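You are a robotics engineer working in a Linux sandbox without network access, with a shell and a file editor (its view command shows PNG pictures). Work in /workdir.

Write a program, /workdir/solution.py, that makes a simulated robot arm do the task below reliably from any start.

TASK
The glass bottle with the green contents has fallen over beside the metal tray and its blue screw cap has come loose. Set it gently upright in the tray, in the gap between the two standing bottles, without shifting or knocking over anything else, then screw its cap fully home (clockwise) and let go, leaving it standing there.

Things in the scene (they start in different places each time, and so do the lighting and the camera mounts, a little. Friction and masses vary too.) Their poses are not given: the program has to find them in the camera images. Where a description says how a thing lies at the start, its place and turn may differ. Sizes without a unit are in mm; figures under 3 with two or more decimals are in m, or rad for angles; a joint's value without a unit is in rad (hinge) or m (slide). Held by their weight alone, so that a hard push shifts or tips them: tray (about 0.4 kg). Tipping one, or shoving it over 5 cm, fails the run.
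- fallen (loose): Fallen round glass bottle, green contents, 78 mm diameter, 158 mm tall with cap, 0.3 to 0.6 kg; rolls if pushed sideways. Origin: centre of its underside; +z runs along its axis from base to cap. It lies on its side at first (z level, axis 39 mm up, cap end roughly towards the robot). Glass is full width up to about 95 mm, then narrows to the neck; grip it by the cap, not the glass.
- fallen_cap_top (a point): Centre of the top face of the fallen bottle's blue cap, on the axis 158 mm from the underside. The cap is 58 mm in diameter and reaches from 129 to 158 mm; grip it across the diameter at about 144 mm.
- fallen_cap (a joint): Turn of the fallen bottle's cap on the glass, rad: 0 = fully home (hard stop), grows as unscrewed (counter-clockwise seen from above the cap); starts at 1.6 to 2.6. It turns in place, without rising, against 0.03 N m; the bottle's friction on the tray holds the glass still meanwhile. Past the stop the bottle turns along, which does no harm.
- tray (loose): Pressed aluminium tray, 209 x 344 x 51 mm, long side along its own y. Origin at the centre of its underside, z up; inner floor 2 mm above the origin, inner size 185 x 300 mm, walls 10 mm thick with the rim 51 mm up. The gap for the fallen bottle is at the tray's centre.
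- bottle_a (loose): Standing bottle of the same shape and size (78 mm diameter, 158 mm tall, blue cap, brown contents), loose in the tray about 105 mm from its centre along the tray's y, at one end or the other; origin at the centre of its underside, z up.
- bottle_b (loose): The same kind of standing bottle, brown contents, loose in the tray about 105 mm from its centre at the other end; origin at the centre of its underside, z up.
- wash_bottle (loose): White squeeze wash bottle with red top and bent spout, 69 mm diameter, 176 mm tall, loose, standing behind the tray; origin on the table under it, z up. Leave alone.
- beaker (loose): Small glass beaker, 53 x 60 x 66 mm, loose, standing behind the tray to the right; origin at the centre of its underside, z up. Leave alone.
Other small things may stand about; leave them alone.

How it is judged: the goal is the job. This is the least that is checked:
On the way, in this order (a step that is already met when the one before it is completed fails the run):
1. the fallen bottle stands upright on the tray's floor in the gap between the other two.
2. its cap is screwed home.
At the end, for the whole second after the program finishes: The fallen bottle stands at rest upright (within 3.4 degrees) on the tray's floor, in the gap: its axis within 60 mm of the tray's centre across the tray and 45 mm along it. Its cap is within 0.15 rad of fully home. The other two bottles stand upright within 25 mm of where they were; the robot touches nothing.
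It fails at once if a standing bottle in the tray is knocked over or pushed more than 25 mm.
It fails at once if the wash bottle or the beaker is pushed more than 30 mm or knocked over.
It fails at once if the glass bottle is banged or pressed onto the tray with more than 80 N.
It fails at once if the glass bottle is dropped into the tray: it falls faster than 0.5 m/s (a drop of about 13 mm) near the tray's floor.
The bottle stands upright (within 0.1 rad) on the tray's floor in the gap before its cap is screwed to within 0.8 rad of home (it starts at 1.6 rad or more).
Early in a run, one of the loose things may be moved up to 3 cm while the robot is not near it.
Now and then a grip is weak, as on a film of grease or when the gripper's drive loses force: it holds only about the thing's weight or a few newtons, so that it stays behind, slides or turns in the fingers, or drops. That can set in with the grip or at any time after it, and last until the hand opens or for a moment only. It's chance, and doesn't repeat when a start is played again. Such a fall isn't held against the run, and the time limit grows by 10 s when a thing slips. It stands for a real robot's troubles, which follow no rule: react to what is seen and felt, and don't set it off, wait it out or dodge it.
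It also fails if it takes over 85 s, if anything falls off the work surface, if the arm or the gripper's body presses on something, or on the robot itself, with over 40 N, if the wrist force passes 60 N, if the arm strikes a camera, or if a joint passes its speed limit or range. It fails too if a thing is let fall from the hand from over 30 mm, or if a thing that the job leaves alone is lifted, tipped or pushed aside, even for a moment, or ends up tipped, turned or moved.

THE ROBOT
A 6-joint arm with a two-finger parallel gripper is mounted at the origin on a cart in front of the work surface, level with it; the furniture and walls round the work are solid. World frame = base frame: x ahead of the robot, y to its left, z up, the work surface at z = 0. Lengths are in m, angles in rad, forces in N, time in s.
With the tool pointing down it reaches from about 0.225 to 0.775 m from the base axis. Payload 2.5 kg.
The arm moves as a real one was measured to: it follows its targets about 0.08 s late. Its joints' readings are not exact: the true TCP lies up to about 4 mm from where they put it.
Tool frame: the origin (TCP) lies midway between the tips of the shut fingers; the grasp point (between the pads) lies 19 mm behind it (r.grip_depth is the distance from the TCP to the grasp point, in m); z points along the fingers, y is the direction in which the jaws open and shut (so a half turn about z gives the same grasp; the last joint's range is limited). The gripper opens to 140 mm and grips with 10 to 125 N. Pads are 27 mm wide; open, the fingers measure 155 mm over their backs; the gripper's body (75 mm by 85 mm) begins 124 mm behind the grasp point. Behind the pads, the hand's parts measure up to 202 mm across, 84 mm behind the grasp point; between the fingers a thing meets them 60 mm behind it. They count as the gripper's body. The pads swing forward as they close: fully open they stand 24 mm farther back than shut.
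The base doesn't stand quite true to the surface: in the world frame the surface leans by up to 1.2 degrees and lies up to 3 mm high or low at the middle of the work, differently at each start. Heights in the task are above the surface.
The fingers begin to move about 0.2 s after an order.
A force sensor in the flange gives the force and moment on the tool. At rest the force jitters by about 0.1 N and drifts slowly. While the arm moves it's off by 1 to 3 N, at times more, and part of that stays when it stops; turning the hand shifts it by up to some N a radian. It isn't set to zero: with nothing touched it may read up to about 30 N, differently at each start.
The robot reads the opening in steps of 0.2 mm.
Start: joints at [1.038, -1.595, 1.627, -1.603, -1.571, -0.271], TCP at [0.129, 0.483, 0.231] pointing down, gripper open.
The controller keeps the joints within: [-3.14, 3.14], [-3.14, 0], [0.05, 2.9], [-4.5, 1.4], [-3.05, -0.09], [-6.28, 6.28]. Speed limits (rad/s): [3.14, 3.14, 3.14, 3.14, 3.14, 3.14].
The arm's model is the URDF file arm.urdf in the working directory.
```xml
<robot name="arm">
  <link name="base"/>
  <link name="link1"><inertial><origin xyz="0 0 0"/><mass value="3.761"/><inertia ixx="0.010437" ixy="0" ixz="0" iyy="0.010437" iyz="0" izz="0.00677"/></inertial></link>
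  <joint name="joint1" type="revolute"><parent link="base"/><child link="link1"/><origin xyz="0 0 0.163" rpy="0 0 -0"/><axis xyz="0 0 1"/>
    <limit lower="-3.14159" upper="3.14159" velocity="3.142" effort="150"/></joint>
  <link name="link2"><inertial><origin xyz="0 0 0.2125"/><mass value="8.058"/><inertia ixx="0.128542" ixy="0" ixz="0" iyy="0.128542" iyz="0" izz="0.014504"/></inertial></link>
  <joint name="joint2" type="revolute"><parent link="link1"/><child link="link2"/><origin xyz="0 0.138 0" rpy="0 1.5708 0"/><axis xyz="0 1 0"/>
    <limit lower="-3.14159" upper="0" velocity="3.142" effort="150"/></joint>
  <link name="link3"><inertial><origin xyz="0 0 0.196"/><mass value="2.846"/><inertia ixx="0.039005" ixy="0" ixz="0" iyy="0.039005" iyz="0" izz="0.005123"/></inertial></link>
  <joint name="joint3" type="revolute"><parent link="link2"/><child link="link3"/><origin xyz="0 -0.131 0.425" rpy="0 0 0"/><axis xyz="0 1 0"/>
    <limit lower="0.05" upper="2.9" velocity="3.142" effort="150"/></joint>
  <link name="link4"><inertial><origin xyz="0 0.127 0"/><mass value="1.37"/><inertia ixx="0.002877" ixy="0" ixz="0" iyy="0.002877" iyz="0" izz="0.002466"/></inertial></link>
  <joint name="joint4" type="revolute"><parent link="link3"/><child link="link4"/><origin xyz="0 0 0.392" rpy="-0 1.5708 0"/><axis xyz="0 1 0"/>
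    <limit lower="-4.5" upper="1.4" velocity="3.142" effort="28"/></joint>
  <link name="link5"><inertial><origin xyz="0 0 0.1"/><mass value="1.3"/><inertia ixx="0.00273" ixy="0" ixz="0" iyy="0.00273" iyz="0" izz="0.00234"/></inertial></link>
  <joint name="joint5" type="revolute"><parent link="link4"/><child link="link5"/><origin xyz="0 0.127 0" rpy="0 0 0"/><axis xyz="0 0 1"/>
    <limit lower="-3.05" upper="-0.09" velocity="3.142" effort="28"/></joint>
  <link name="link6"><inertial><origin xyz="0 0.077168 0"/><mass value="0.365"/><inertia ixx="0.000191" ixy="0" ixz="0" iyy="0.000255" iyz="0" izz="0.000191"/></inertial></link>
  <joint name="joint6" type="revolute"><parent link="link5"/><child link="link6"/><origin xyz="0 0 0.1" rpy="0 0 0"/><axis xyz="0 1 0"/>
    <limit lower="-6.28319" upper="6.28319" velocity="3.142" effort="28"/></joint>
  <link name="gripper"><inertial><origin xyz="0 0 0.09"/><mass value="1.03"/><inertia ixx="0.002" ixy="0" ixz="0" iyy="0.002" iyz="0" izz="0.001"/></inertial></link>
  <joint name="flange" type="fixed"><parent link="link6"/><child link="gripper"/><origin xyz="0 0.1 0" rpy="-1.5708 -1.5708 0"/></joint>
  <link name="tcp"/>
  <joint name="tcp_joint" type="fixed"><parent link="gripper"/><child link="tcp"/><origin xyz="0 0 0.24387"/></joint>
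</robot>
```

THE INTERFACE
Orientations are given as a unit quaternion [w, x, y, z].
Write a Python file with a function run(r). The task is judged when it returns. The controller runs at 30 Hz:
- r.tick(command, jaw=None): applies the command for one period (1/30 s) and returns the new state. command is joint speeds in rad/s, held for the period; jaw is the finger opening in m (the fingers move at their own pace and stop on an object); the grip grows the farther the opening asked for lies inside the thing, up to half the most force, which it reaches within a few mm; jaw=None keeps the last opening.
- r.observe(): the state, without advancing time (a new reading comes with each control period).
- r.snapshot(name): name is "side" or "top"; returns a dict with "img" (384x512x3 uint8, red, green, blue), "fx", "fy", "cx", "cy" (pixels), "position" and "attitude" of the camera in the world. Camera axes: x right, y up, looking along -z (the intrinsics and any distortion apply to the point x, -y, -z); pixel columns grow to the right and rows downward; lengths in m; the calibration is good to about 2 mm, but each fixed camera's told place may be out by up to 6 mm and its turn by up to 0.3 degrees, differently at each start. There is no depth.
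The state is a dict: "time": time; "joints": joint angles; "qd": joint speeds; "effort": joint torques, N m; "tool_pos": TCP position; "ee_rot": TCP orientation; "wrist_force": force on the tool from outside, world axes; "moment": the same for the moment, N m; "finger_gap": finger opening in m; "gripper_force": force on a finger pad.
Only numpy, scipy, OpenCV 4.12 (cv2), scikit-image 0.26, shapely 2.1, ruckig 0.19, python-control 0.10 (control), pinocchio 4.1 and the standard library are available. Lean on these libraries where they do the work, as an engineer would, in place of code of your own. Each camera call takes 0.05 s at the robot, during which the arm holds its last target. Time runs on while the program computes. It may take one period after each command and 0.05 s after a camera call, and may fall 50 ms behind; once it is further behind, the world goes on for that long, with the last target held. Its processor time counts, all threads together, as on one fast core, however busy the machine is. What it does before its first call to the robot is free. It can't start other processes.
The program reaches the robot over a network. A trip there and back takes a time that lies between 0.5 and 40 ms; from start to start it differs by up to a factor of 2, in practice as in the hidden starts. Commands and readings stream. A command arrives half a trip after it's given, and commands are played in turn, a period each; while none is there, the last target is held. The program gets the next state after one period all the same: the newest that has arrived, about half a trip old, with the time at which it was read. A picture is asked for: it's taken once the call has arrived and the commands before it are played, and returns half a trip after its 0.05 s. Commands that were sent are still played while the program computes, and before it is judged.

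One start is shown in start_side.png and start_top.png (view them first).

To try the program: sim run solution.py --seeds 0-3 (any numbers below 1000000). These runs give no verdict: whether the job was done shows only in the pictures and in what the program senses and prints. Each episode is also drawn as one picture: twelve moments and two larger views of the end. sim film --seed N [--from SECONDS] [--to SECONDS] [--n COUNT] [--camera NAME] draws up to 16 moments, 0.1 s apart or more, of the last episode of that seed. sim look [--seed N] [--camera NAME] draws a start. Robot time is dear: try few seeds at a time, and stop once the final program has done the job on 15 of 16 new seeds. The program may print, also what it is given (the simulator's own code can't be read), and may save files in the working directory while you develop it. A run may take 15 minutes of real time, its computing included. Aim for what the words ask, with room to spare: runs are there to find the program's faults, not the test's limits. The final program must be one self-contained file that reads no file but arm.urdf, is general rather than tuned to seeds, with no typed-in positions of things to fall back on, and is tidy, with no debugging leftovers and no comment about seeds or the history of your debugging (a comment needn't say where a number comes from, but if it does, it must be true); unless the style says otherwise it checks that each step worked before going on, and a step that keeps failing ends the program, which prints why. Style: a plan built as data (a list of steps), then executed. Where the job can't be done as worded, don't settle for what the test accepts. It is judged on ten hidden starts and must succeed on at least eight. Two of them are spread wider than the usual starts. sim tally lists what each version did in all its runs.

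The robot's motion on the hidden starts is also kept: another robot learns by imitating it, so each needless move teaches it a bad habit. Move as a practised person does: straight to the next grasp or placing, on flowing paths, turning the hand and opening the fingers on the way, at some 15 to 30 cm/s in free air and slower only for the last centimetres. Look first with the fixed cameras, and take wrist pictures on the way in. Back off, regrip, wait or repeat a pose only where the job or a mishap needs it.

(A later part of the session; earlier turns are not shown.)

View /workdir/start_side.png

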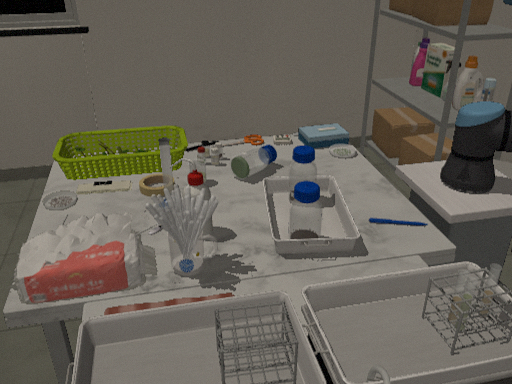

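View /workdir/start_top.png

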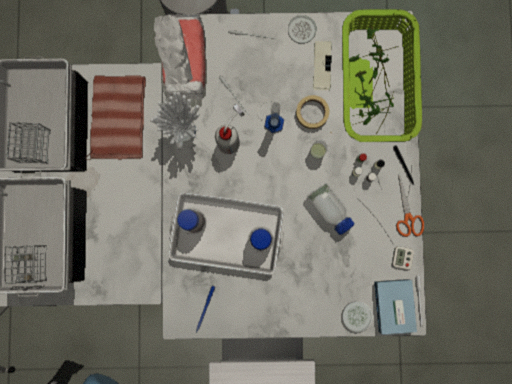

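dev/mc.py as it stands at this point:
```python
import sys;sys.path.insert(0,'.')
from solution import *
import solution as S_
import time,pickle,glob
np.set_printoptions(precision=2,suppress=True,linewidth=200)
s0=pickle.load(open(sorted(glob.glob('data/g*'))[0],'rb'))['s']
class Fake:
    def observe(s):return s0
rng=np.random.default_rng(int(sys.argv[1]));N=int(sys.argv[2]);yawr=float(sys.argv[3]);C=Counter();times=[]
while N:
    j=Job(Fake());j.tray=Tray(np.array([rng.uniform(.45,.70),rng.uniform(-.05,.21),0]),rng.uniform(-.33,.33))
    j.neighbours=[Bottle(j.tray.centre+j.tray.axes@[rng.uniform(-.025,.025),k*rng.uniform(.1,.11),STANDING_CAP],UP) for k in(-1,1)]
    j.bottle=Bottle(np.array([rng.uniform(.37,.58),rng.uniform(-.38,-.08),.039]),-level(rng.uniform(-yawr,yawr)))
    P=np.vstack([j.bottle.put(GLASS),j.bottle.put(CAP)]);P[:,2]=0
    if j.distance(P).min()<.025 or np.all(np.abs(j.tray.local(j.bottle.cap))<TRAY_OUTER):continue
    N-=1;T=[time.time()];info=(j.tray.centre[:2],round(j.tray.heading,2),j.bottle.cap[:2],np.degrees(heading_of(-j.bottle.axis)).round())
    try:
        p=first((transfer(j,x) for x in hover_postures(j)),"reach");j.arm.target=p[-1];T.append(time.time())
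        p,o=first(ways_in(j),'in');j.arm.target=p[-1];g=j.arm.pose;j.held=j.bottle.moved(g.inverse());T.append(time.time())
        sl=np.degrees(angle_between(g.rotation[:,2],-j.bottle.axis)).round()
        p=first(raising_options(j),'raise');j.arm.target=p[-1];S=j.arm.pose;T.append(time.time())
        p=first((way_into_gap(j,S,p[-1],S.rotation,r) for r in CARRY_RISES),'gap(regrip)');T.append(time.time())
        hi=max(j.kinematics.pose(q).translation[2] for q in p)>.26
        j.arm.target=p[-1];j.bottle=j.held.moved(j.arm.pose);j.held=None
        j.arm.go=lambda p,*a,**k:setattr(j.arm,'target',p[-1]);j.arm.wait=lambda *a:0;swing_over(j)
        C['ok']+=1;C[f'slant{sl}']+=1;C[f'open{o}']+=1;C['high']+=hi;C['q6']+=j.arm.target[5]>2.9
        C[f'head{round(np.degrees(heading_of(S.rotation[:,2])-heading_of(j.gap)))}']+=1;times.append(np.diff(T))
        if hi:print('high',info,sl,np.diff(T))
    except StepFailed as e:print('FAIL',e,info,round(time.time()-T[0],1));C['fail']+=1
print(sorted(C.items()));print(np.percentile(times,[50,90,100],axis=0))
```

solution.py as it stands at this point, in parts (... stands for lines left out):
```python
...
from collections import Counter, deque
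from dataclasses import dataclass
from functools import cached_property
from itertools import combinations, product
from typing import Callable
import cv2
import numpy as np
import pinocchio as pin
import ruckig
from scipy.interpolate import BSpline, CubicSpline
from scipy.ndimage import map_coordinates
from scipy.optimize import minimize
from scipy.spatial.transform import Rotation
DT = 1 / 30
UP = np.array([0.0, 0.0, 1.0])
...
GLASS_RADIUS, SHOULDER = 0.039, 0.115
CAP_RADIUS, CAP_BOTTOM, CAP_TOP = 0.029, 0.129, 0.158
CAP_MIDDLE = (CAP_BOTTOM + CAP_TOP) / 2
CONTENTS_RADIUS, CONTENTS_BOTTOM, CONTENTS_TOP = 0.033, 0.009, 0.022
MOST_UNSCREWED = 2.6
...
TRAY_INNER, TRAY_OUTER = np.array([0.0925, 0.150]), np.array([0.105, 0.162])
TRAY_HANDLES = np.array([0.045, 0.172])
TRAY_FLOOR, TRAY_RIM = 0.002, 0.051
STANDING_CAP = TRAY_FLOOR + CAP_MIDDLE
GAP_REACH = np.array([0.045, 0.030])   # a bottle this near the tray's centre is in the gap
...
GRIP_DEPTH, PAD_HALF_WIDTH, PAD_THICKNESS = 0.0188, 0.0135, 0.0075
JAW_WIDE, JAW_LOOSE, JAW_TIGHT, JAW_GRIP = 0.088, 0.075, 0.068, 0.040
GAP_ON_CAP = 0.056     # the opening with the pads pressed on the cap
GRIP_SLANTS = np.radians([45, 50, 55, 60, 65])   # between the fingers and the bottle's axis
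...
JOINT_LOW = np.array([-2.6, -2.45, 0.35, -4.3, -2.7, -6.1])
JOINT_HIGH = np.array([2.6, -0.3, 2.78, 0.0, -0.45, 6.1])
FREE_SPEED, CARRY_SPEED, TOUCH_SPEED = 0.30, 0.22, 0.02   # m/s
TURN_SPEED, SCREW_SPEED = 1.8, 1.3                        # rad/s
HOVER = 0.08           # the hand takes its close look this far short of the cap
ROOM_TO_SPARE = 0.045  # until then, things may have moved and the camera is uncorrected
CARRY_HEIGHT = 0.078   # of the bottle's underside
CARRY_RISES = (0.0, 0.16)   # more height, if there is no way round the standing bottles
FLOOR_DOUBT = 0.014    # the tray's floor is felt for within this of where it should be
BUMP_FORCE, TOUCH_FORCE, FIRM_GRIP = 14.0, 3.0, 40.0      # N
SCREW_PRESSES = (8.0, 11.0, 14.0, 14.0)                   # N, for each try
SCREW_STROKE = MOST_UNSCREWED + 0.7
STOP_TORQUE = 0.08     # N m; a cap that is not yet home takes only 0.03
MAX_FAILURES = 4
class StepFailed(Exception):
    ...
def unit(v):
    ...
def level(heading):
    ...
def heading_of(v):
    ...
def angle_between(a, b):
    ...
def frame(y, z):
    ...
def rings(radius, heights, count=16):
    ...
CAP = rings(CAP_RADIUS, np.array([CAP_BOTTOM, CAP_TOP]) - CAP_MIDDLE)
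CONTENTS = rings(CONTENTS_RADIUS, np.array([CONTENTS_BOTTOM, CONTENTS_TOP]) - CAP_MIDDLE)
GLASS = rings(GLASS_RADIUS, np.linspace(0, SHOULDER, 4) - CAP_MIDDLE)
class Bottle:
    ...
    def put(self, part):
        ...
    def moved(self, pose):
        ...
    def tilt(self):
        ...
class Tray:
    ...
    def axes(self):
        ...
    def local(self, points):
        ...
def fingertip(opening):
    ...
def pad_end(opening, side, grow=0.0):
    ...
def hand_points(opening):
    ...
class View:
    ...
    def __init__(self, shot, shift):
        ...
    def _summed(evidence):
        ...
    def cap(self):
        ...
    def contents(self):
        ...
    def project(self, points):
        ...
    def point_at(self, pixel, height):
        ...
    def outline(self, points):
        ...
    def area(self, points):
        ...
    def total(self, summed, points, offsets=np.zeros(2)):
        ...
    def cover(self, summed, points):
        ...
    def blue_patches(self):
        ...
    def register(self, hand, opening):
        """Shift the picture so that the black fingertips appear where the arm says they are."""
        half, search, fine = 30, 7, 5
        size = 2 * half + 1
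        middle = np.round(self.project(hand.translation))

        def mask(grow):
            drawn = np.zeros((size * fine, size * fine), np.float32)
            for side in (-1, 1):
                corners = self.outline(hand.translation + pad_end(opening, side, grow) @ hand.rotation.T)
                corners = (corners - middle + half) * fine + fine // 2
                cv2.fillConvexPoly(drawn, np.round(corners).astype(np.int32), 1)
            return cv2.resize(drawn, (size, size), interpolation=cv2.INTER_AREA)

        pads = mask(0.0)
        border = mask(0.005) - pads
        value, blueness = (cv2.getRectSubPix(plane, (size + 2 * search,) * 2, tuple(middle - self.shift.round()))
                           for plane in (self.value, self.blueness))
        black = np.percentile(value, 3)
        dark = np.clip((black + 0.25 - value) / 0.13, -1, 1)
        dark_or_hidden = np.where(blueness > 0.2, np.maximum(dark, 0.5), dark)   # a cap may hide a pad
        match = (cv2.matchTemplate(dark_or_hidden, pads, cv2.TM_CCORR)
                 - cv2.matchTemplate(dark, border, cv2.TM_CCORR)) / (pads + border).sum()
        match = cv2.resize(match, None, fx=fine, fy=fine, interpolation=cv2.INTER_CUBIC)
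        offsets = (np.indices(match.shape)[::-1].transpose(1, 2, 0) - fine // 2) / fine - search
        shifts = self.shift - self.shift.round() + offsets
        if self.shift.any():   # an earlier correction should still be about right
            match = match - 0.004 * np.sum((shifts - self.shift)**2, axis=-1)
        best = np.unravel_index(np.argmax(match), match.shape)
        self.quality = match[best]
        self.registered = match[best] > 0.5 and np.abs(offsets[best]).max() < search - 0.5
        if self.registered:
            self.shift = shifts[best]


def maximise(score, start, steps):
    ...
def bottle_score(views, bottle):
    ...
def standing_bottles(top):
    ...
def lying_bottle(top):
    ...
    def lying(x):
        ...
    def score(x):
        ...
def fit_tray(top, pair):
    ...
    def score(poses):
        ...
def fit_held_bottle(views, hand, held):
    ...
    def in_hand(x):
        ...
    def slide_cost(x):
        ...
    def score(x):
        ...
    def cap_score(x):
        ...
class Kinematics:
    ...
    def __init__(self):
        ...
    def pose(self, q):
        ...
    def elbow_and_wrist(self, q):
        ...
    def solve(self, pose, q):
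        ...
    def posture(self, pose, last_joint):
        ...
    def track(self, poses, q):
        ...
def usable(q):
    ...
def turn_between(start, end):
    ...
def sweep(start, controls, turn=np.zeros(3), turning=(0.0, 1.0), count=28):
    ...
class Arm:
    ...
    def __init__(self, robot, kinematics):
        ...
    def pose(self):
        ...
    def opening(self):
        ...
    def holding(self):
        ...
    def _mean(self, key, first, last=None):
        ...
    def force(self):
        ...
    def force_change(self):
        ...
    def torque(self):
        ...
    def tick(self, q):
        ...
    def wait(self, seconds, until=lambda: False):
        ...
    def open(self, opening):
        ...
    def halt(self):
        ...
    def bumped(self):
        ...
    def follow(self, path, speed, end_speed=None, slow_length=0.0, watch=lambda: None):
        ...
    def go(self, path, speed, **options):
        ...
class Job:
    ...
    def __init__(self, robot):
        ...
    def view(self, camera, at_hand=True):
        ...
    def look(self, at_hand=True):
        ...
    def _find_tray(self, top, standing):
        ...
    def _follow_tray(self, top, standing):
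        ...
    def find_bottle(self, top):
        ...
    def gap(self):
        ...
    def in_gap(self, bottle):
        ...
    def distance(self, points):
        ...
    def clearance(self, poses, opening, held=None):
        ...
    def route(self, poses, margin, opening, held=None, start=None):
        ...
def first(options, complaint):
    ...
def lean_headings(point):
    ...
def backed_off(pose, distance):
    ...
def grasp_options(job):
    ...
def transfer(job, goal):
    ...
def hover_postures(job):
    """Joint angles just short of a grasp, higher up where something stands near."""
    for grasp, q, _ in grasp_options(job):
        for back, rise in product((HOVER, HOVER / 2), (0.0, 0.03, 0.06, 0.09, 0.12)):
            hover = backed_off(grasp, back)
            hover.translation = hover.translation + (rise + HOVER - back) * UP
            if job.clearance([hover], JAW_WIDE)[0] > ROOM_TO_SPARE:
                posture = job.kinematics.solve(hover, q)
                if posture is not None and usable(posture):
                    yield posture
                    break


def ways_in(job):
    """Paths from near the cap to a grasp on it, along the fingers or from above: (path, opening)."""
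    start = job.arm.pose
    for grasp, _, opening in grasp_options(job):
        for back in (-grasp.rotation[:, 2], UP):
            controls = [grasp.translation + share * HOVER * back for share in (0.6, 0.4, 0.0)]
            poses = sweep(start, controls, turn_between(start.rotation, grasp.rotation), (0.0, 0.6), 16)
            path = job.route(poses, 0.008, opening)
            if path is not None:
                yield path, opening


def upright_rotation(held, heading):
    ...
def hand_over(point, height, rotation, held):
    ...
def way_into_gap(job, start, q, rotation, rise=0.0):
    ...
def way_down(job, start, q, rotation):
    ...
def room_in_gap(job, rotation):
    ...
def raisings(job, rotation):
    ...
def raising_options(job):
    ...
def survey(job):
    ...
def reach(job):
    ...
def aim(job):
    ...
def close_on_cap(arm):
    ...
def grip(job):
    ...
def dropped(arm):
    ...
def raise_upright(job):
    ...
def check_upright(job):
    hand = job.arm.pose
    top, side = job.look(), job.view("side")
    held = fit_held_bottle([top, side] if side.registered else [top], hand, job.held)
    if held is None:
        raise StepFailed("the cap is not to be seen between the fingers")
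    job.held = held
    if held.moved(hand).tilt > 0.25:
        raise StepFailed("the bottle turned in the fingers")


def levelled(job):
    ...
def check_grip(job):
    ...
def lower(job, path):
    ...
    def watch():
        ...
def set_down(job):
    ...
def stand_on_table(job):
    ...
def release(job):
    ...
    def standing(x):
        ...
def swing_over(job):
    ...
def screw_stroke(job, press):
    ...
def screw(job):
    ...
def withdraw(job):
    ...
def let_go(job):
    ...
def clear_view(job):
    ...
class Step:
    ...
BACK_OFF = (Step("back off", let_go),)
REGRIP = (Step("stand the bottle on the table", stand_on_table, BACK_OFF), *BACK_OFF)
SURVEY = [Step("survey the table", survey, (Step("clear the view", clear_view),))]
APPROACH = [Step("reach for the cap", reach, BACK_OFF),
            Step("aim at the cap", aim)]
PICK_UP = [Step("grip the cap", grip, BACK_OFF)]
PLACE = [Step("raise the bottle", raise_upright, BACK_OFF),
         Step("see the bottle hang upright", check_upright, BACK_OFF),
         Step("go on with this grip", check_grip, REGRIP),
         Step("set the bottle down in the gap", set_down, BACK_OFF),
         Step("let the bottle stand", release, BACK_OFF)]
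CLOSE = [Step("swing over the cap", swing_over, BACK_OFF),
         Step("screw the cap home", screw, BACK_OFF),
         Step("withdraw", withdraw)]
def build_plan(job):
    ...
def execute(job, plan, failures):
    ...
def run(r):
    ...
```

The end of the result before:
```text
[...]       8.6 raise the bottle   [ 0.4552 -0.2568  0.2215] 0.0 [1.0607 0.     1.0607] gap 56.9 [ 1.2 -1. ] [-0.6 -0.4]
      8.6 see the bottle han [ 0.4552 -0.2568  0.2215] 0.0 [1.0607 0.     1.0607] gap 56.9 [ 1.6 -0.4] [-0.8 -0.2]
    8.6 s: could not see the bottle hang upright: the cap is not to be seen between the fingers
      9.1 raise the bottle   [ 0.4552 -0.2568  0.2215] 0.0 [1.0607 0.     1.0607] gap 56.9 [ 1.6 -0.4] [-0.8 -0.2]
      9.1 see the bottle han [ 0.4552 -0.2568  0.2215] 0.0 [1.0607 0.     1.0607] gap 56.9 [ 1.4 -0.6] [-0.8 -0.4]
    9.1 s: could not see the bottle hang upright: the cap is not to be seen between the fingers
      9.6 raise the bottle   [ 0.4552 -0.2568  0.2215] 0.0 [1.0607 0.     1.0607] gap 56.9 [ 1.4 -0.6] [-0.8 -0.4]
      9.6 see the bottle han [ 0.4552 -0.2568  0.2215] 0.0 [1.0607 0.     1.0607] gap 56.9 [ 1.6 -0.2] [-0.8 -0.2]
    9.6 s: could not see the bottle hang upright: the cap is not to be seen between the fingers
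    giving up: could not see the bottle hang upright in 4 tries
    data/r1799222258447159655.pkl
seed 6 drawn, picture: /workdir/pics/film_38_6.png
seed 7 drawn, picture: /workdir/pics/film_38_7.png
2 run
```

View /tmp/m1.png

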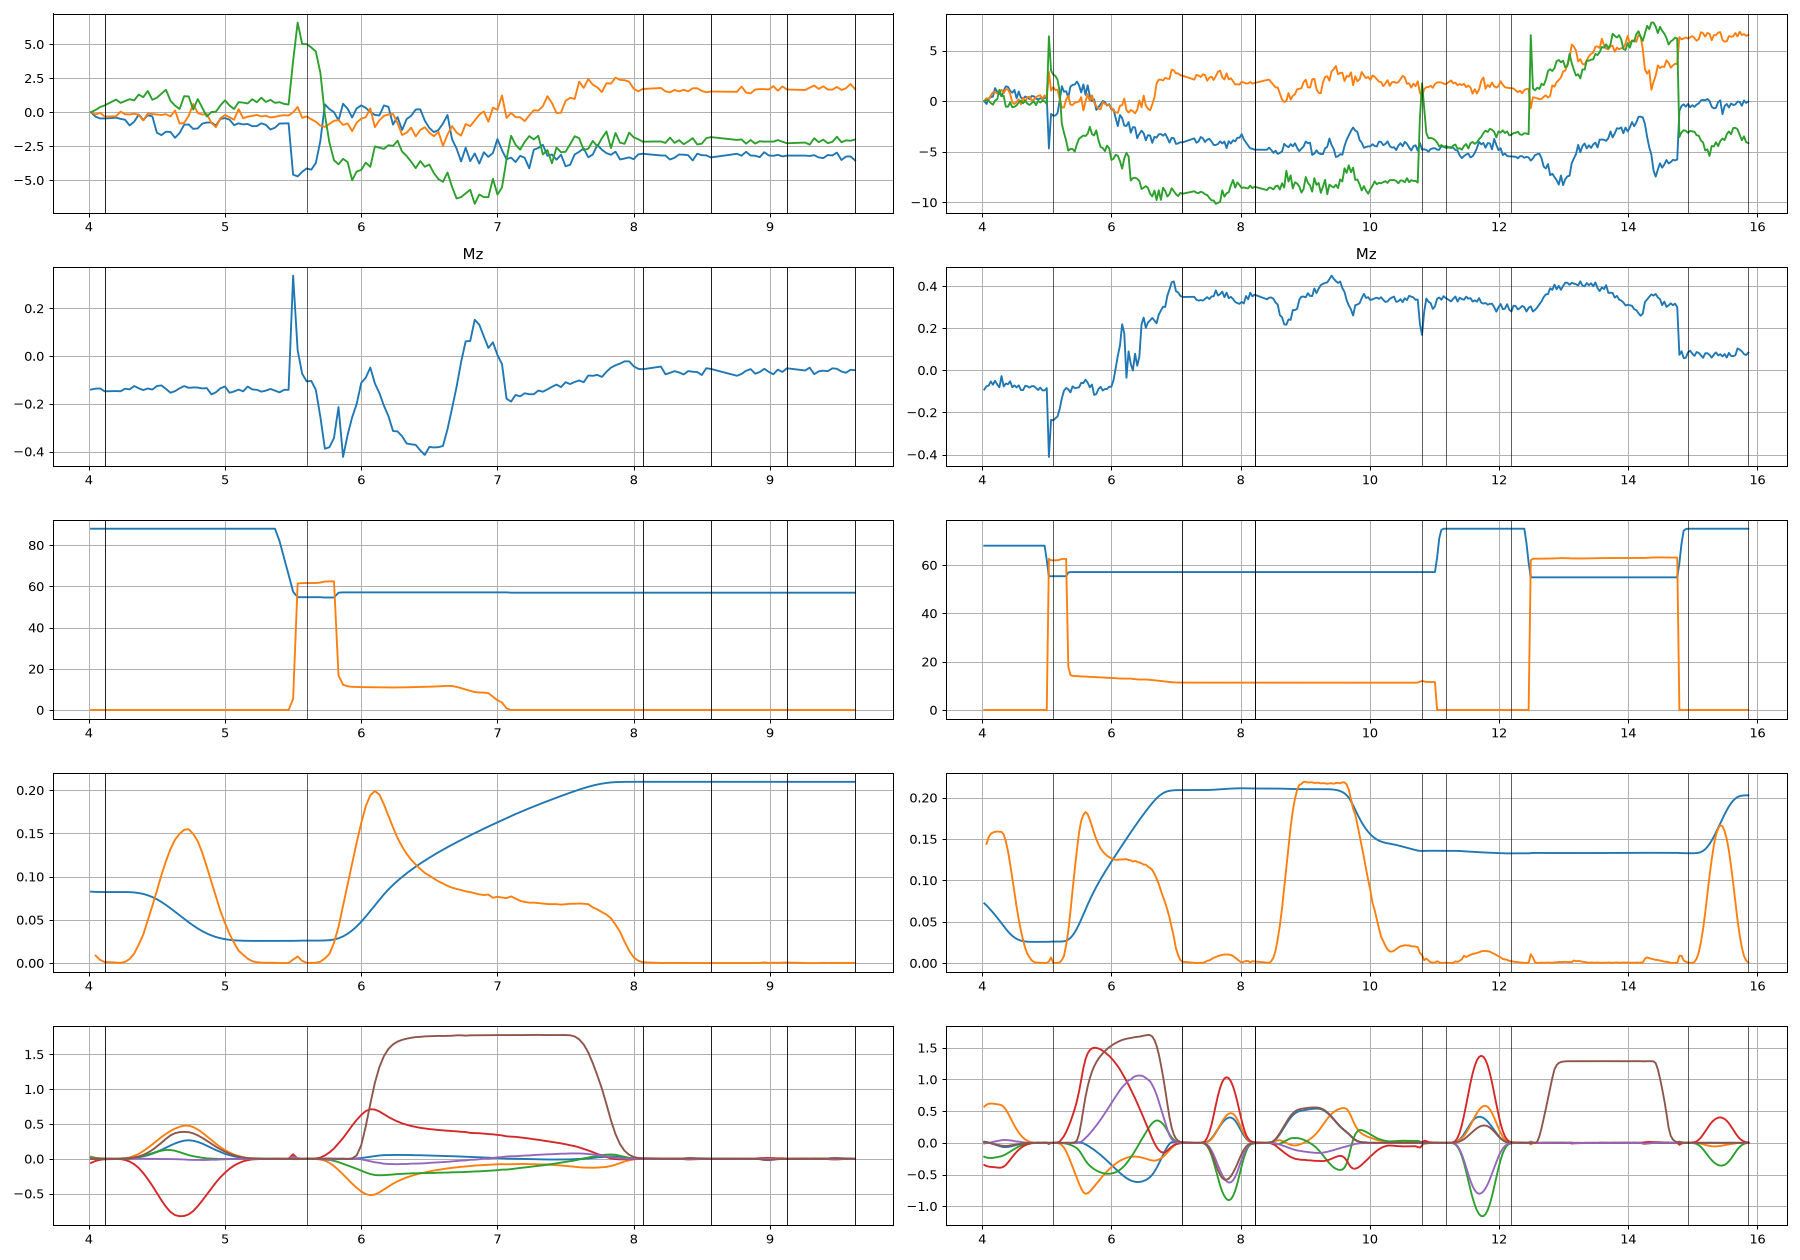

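```bash
cd /workdir; cat > dev/t8.py <<'E'
import sys;sys.path.insert(0,'.')
from solution import *
import pickle,glob
np.set_printoptions(precision=1,suppress=True,linewidth=200)
K=Kinematics();T=[];seen=set()
for f in sorted(glob.glob('data/r*')):
  log,pics,notes=pickle.load(open(f,'rb'));key=tuple(pics[0]['position'])
  if key in seen:continue
  seen.add(key);o={'top':[],'side':[]}
  for d in pics:
    if d['tag'][:3] not in('aim','see','che','let','wit'):continue
    v=View(d,np.zeros(2));H=K.pose(d['s']['joints']);g=d['s']['finger_gap'];v.register(H,g)
    o[d['name']].append(f"{d['tag'][:3]}{v.shift}{v.quality:.2f}{'' if v.registered else '!!'}")
    if not v.registered or v.quality<.6:
        c=np.round(v.project(H.translation)).astype(int);k=6;oo=c-25
        a=cv2.resize(np.clip(d['img'][oo[1]:oo[1]+50,oo[0]:oo[0]+50,::-1]*1.5,0,255).astype(np.uint8),None,fx=k,fy=k,interpolation=cv2.INTER_NEAREST)
        for s in(-1,1):cv2.polylines(a,[((v.outline(H.translation+pad_end(g,s)@H.rotation.T)-oo+.5)*k).astype(np.int32)],True,(0,0,255) if v.registered else(0,255,255))
        T.append(a)
  print(*o['top'][:4],' | ',*o['side'][:3])
T=T[:18];T+=[T[0]*0]*(-len(T)%6);cv2.imwrite('/tmp/m0.png',np.vstack([np.hstack(T[i:i+6]) for i in range(0,len(T),6)]))
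E
python dev/t8.py
```

View /tmp/m0.png

```text
aim[1.6 4.2]0.64 che[1.6 3.6]0.77 che[1.6 3.4]0.71 che[1.6 3.4]0.68  |  che[-3.6 -1.2]0.78 che[-4.4 -1.6]0.77 che[-4.4 -1.6]0.77
aim[-0.6  0.6]0.67 che[-0.4  0.4]0.64 let[-0.4 -0.4]0.66  |  che[-0.2  1.2]0.76
aim[-0.4 -0.6]0.64 che[-0.4 -2.4]0.70 let[ 0.6 -2.6]0.63 aim[ 0.4 -2.4]0.57  |  che[-2.4  2.8]0.74
aim[2.8 0.6]0.63 see[ 3.2 -0.2]0.59 let[3.6 0.4]0.59  |  see[ 0.2 -2. ]0.79 wit[ 0.4 -2.6]0.80
aim[-1.6  2.2]0.66 see[-1.8  1.6]0.62 let[0. 0.]0.61!!  |  see[ 0.  -0.8]0.79 wit[-0.6 -0.8]0.82
aim[ 1.  -0.6]0.69 see[ 0.6 -1.2]0.74 let[0. 0.]0.62!!  |  see[0.2 1.6]0.78 wit[-0.4  1.6]0.75
aim[ 0.8 -0.6]0.67 see[ 0.6 -1.6]0.74 let[0. 0.]0.60!!  |  see[-2.   3.2]0.76 wit[-3.2  3.6]0.80
aim[0.4 1.4]0.65 see[0.6 0.6]0.61 let[-4.6  5.4]0.62  |  see[-0.6  0.4]0.70 wit[-0.8 -0.8]0.76
aim[-0.4  3.6]0.71 see[0.2 3.6]0.57 let[0.4 2.4]0.62  |  see[-1.8  1.2]0.75 wit[-2.2  0.4]0.76
aim[1.6 0. ]0.65 see[ 2.  -0.4]0.65 let[ 1.8 -0.8]0.62  |  see[0.6 0.4]0.81 wit[0.2 0.4]0.76
aim[ 1.4 -0.4]0.65 see[ 1.4 -0.4]0.59 let[0. 0.]0.57!!  |  see[0. 0.]0.59!! wit[-1.2 -1. ]0.77
```

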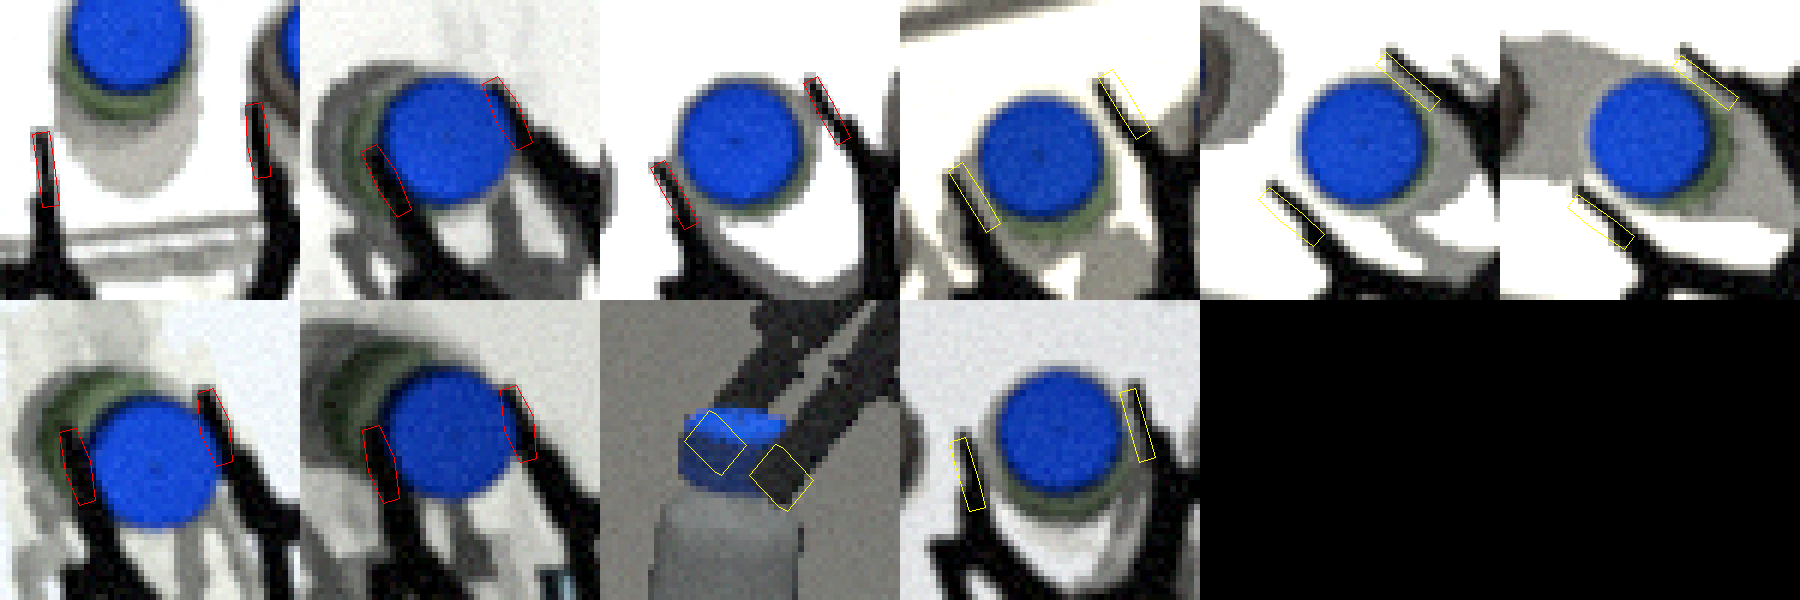

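```bash
cd /workdir; python - <<'E'
s=open('solution.py').read()
def rep(a,b):
    global s
    assert a in s,a
    s=s.replace(a,b)
def between(a,b,new):
    global s
    i=s.index(a);j=s.index(b,i);s=s[:i]+new+s[j:]
between("        dark = np.clip((black","        match = (cv2.matchT",'''        on_cap = (blueness > 0.25) & (value > black + 0.12)
        dark = np.where(on_cap, -1, np.clip((black + 0.25 - value) / 0.13, -1, 1))
        from_side = self.axes[2, 2] > -0.8   # then the cap may hide a pad
        dark_or_hidden = np.where(on_cap & from_side, 0.7, dark)
''')
between("        if self.shift.any():","        best = np.unr",'''        trust = 0.004 if self.shift.any() else 0.001   # an earlier correction should still be about right
        match = match - trust * np.sum((shifts - self.shift)**2, axis=-1)
''')
between("        for back, rise in product((HOVER","def ways_in",'''        for back in (HOVER, HOVER / 2, 0.0):
            hovers = [backed_off(pin.SE3(grasp.rotation, grasp.translation + rise * UP), back)
                      for rise in HOVER - back + np.linspace(0, 0.12, 5)]
            roomy = np.flatnonzero(job.clearance(hovers, JAW_WIDE) > ROOM_TO_SPARE)
            posture = job.kinematics.solve(hovers[roomy[0]], q) if len(roomy) else None
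            if posture is not None and usable(posture):
                yield posture


''')
rep('''    if held is None:
        raise StepFailed("the cap is not to be seen between the fingers")
    job.held = held
    if held.moved(hand).tilt > 0.25:''','''    if not job.arm.holding or (held is None and job.arm.state["gripper_force"] < 1):
        job.held = None
        raise StepFailed("the bottle is no longer in the hand")
    job.held = held or job.held
    if job.held.moved(hand).tilt > 0.25:''')
open('solution.py','w').write(s)
E
python dev/t8.py; OMP_NUM_THREADS=1 python dev/mc.py 0 300 1.05;OMP_NUM_THREADS=1 python dev/mc.py 1 60 3.14
```

```text
aim[1.6 4. ]0.63 che[1.6 3.4]0.63 che[1.6 3.4]0.60 che[1.4 3.2]0.57  |  che[-3.4 -1.2]0.80 che[-4.2 -1.6]0.79 che[-4.2 -1.6]0.79
aim[-0.6  0.6]0.67 che[-0.4  0.4]0.59 let[-0.4 -0.4]0.66  |  che[-0.2  1.2]0.80
aim[-0.4 -0.6]0.64 che[-0.4 -2.4]0.60 let[ 0.6 -2.6]0.62 aim[ 0.4 -2.2]0.56  |  che[-2.2  2.8]0.81
aim[2.6 0.8]0.62 see[0. 0.]0.44!! let[3.6 0.4]0.58  |  see[ 0.4 -2.2]0.86 wit[ 0.4 -2.6]0.79
aim[-1.6  2. ]0.65 see[-2.6  0.4]0.53 let[-1.4  1.4]0.61  |  see[ 0.2 -0.8]0.83 wit[-0.6 -0.8]0.82
aim[ 1.  -0.4]0.69 see[ 0.4 -1.2]0.64 let[ 1.6 -0.6]0.57  |  see[0.2 1.4]0.81 wit[-0.4  1.6]0.75
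aim[ 0.6 -0.6]0.67 see[ 0.6 -1.6]0.62 let[ 0.6 -1.6]0.57  |  see[-2.   3.2]0.78 wit[-3.2  3.4]0.78
aim[0.4 1.4]0.65 see[0. 0.]0.49!! let[1.8 0.2]0.59  |  see[-0.6  0.2]0.81 wit[-0.8 -0.8]0.76
aim[-0.4  3.4]0.70 see[0. 0.]0.50!! let[0.4 2.4]0.61  |  see[-1.6  0.8]0.82 wit[-2.2  0.4]0.75
aim[1.6 0. ]0.65 see[ 2.  -0.6]0.60 let[ 1.8 -0.8]0.62  |  see[0.8 0.4]0.85 wit[0.2 0.4]0.76
aim[ 1.4 -0.2]0.65 see[0. 0.]0.49!! let[ 0.6 -1.4]0.55  |  see[-0.6 -0.4]0.78 wit[-1.2 -1. ]0.77
FAIL gap(regrip) (array([ 0.48, -0.04]), 0.09, array([ 0.55, -0.26]), np.float64(-37.0)) 0.4
[('fail', 1), ('head-50', 1), ('head10', 53), ('head25', 108), ('head40', 83), ('head55', 49), ('head70', 5), ('high', np.int64(0)), ('ok', 299), ('open0.075', 1), ('open0.088', 298), ('q6', np.int64(0)), ('slant45.0', 269), ('slant50.0', 14), ('slant55.0', 11), ('slant60.0', 5)]
[[0.03 0.01 0.05 0.03]
 [0.09 0.02 0.69 0.04]
 [0.32 0.03 2.18 0.08]]
high (array([0.48, 0.09]), 0.05, array([ 0.56, -0.12]), np.float64(-100.0)) 65.0 [0.03 0.01 0.45 0.07]
high (array([ 0.56, -0.04]), -0.22, array([ 0.53, -0.27]), np.float64(-149.0)) 65.0 [0.03 0.03 0.99 0.08]
[('head-20', 1), ('head10', 14), ('head25', 17), ('head40', 18), ('head55', 9), ('head70', 1), ('high', np.int64(2)), ('ok', 60), ('open0.068', 1), ('open0.088', 59), ('q6', np.int64(0)), ('slant45.0', 52), ('slant50.0', 3), ('slant55.0', 2), ('slant60.0', 1), ('slant65.0', 2)]
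[[0.03 0.01 0.05 0.02]
 [0.04 0.02 0.46 0.04]
 [0.17 0.03 0.99 0.08]]
```

```bash
cd /workdir; python - <<'E'
s=open('solution.py').read()
a='''        from_side = self.axes[2, 2] > -0.8   # then the cap may hide a pad
        dark_or_hidden = np.where(on_cap & from_side, 0.7, dark)
'''
assert a in s
s=s.replace(a,'''        hidden = 0.7 if self.axes[2, 2] > -0.8 else 0.0   # from the side, the cap may hide a whole pad
        dark_or_hidden = np.where(on_cap, hidden, dark)
''')
open('solution.py','w').write(s)
E
python dev/t8.py; sed -i "s/if hi:print('high'/if hi or T[3]-T[2]>.5:print(hi,round(np.degrees(heading_of(S.rotation[:,2])-heading_of(j.gap)))/" dev/mc.py; OMP_NUM_THREADS=1 python dev/mc.py 0 120 1.05
```

```text
aim[1.6 4. ]0.63 che[1.6 3.6]0.72 che[1.6 3.4]0.67 che[1.4 3.2]0.64  |  che[-3.4 -1.2]0.80 che[-4.2 -1.6]0.79 che[-4.2 -1.6]0.79
aim[-0.6  0.6]0.67 che[-0.4  0.4]0.65 let[-0.4 -0.4]0.66  |  che[-0.2  1.2]0.80
aim[-0.4 -0.6]0.64 che[-0.4 -2.4]0.67 let[ 0.6 -2.6]0.62 aim[ 0.4 -2.2]0.56  |  che[-2.2  2.8]0.81
aim[2.6 0.8]0.62 see[ 3.2 -0.2]0.55 let[3.6 0.4]0.58  |  see[ 0.4 -2.2]0.86 wit[ 0.4 -2.6]0.79
aim[-1.6  2. ]0.65 see[-1.8  1.6]0.61 let[-1.4  1.4]0.61  |  see[ 0.2 -0.8]0.83 wit[-0.6 -0.8]0.82
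aim[ 1.  -0.4]0.69 see[ 0.4 -1.2]0.72 let[ 1.6 -0.6]0.57  |  see[0.2 1.4]0.81 wit[-0.4  1.6]0.75
aim[ 0.6 -0.6]0.67 see[ 0.6 -1.6]0.70 let[ 0.6 -1.6]0.57  |  see[-2.   3.2]0.78 wit[-3.2  3.4]0.78
aim[0.4 1.4]0.65 see[0.4 0.6]0.58 let[1.8 0.2]0.59  |  see[-0.6  0.2]0.81 wit[-0.8 -0.8]0.76
aim[-0.4  3.4]0.70 see[0. 3.]0.56 let[0.4 2.4]0.61  |  see[-1.6  0.8]0.82 wit[-2.2  0.4]0.75
aim[1.6 0. ]0.65 see[ 2.  -0.4]0.65 let[ 1.8 -0.8]0.62  |  see[0.8 0.4]0.85 wit[0.2 0.4]0.76
aim[ 1.4 -0.2]0.65 see[ 1.4 -0.4]0.58 let[ 0.6 -1.4]0.55  |  see[-0.6 -0.4]0.78 wit[-1.2 -1. ]0.77
False 40 (array([0.54, 0.21]), -0.12, array([ 0.57, -0.1 ]), np.float64(30.0)) 45.0 [0.03 0.01 0.6  0.04]
False 40 (array([0.5, 0.2]), 0.2, array([ 0.56, -0.36]), np.float64(40.0)) 45.0 [0.02 0.01 0.69 0.02]
False 55 (array([0.49, 0.05]), 0.17, array([ 0.43, -0.32]), np.float64(44.0)) 45.0 [0.03 0.01 1.45 0.03]
False 55 (array([0.45, 0.14]), 0.14, array([ 0.49, -0.26]), np.float64(59.0)) 45.0 [0.03 0.01 0.57 0.02]
False 55 (array([0.56, 0.05]), -0.18, array([ 0.44, -0.22]), np.float64(-9.0)) 45.0 [0.05 0.01 0.59 0.03]
False 55 (array([0.5 , 0.19]), -0.27, array([ 0.54, -0.33]), np.float64(10.0)) 45.0 [0.03 0.01 1.44 0.04]
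False 55 (array([ 0.5 , -0.03]), 0.03, array([ 0.45, -0.29]), np.float64(-27.0)) 45.0 [0.04 0.01 0.57 0.03]
False 40 (array([0.52, 0.19]), -0.31, array([ 0.47, -0.31]), np.float64(31.0)) 45.0 [0.03 0.01 1.21 0.04]
False 70 (array([0.48, 0.01]), 0.2, array([ 0.41, -0.29]), np.float64(-15.0)) 45.0 [0.08 0.01 1.77 0.03]
False 55 (array([0.5 , 0.07]), 0.32, array([ 0.55, -0.25]), np.float64(46.0)) 45.0 [0.02 0.01 0.59 0.04]
False 40 (array([0.48, 0.17]), 0.21, array([ 0.43, -0.32]), np.float64(42.0)) 45.0 [0.03 0.01 0.69 0.04]
False 55 (array([0.48, 0.1 ]), -0.27, array([ 0.5 , -0.34]), np.float64(-54.0)) 45.0 [0.04 0.01 0.72 0.05]
False 40 (array([ 0.46, -0.02]), 0.22, array([ 0.48, -0.38]), np.float64(34.0)) 45.0 [0.03 0.01 1.46 0.02]
False 55 (array([0.47, 0.03]), 0.09, array([ 0.55, -0.28]), np.float64(15.0)) 45.0 [0.03 0.01 0.69 0.04]
False 55 (array([0.46, 0.01]), -0.28, array([ 0.37, -0.37]), np.float64(59.0)) 45.0 [0.04 0.01 0.81 0.03]
False 70 (array([0.48, 0.07]), 0.14, array([ 0.46, -0.2 ]), np.float64(23.0)) 45.0 [0.03 0.01 1.05 0.03]
False 55 (array([0.45, 0.13]), 0.32, array([ 0.57, -0.27]), np.float64(-9.0)) 45.0 [0.03 0.01 0.52 0.03]
False 55 (array([0.46, 0.12]), -0.32, array([ 0.38, -0.28]), np.float64(-15.0)) 45.0 [0.06 0.01 0.93 0.06]
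False 55 (array([0.49, 0.03]), 0.32, array([ 0.57, -0.34]), np.float64(-15.0)) 45.0 [0.03 0.01 1.04 0.04]
False 40 (array([0.52, 0.16]), -0.12, array([ 0.39, -0.3 ]), np.float64(35.0)) 45.0 [0.03 0.01 0.84 0.04]
False 40 (array([0.52, 0.13]), -0.15, array([ 0.42, -0.33]), np.float64(9.0)) 45.0 [0.03 0.01 0.59 0.02]
False 55 (array([0.47, 0.1 ]), -0.32, array([ 0.49, -0.38]), np.float64(28.0)) 45.0 [0.03 0.01 1.4  0.04]
[('head10', 26), ('head25', 37), ('head40', 34), ('head55', 21), ('head70', 2), ('high', np.int64(0)), ('ok', 120), ('open0.088', 120), ('q6', np.int64(0)), ('slant45.0', 108), ('slant50.0', 7), ('slant55.0', 3), ('slant60.0', 2)]
[[0.03 0.01 0.05 0.03]
 [0.08 0.02 0.69 0.04]
 [0.19 0.03 1.77 0.06]]
```

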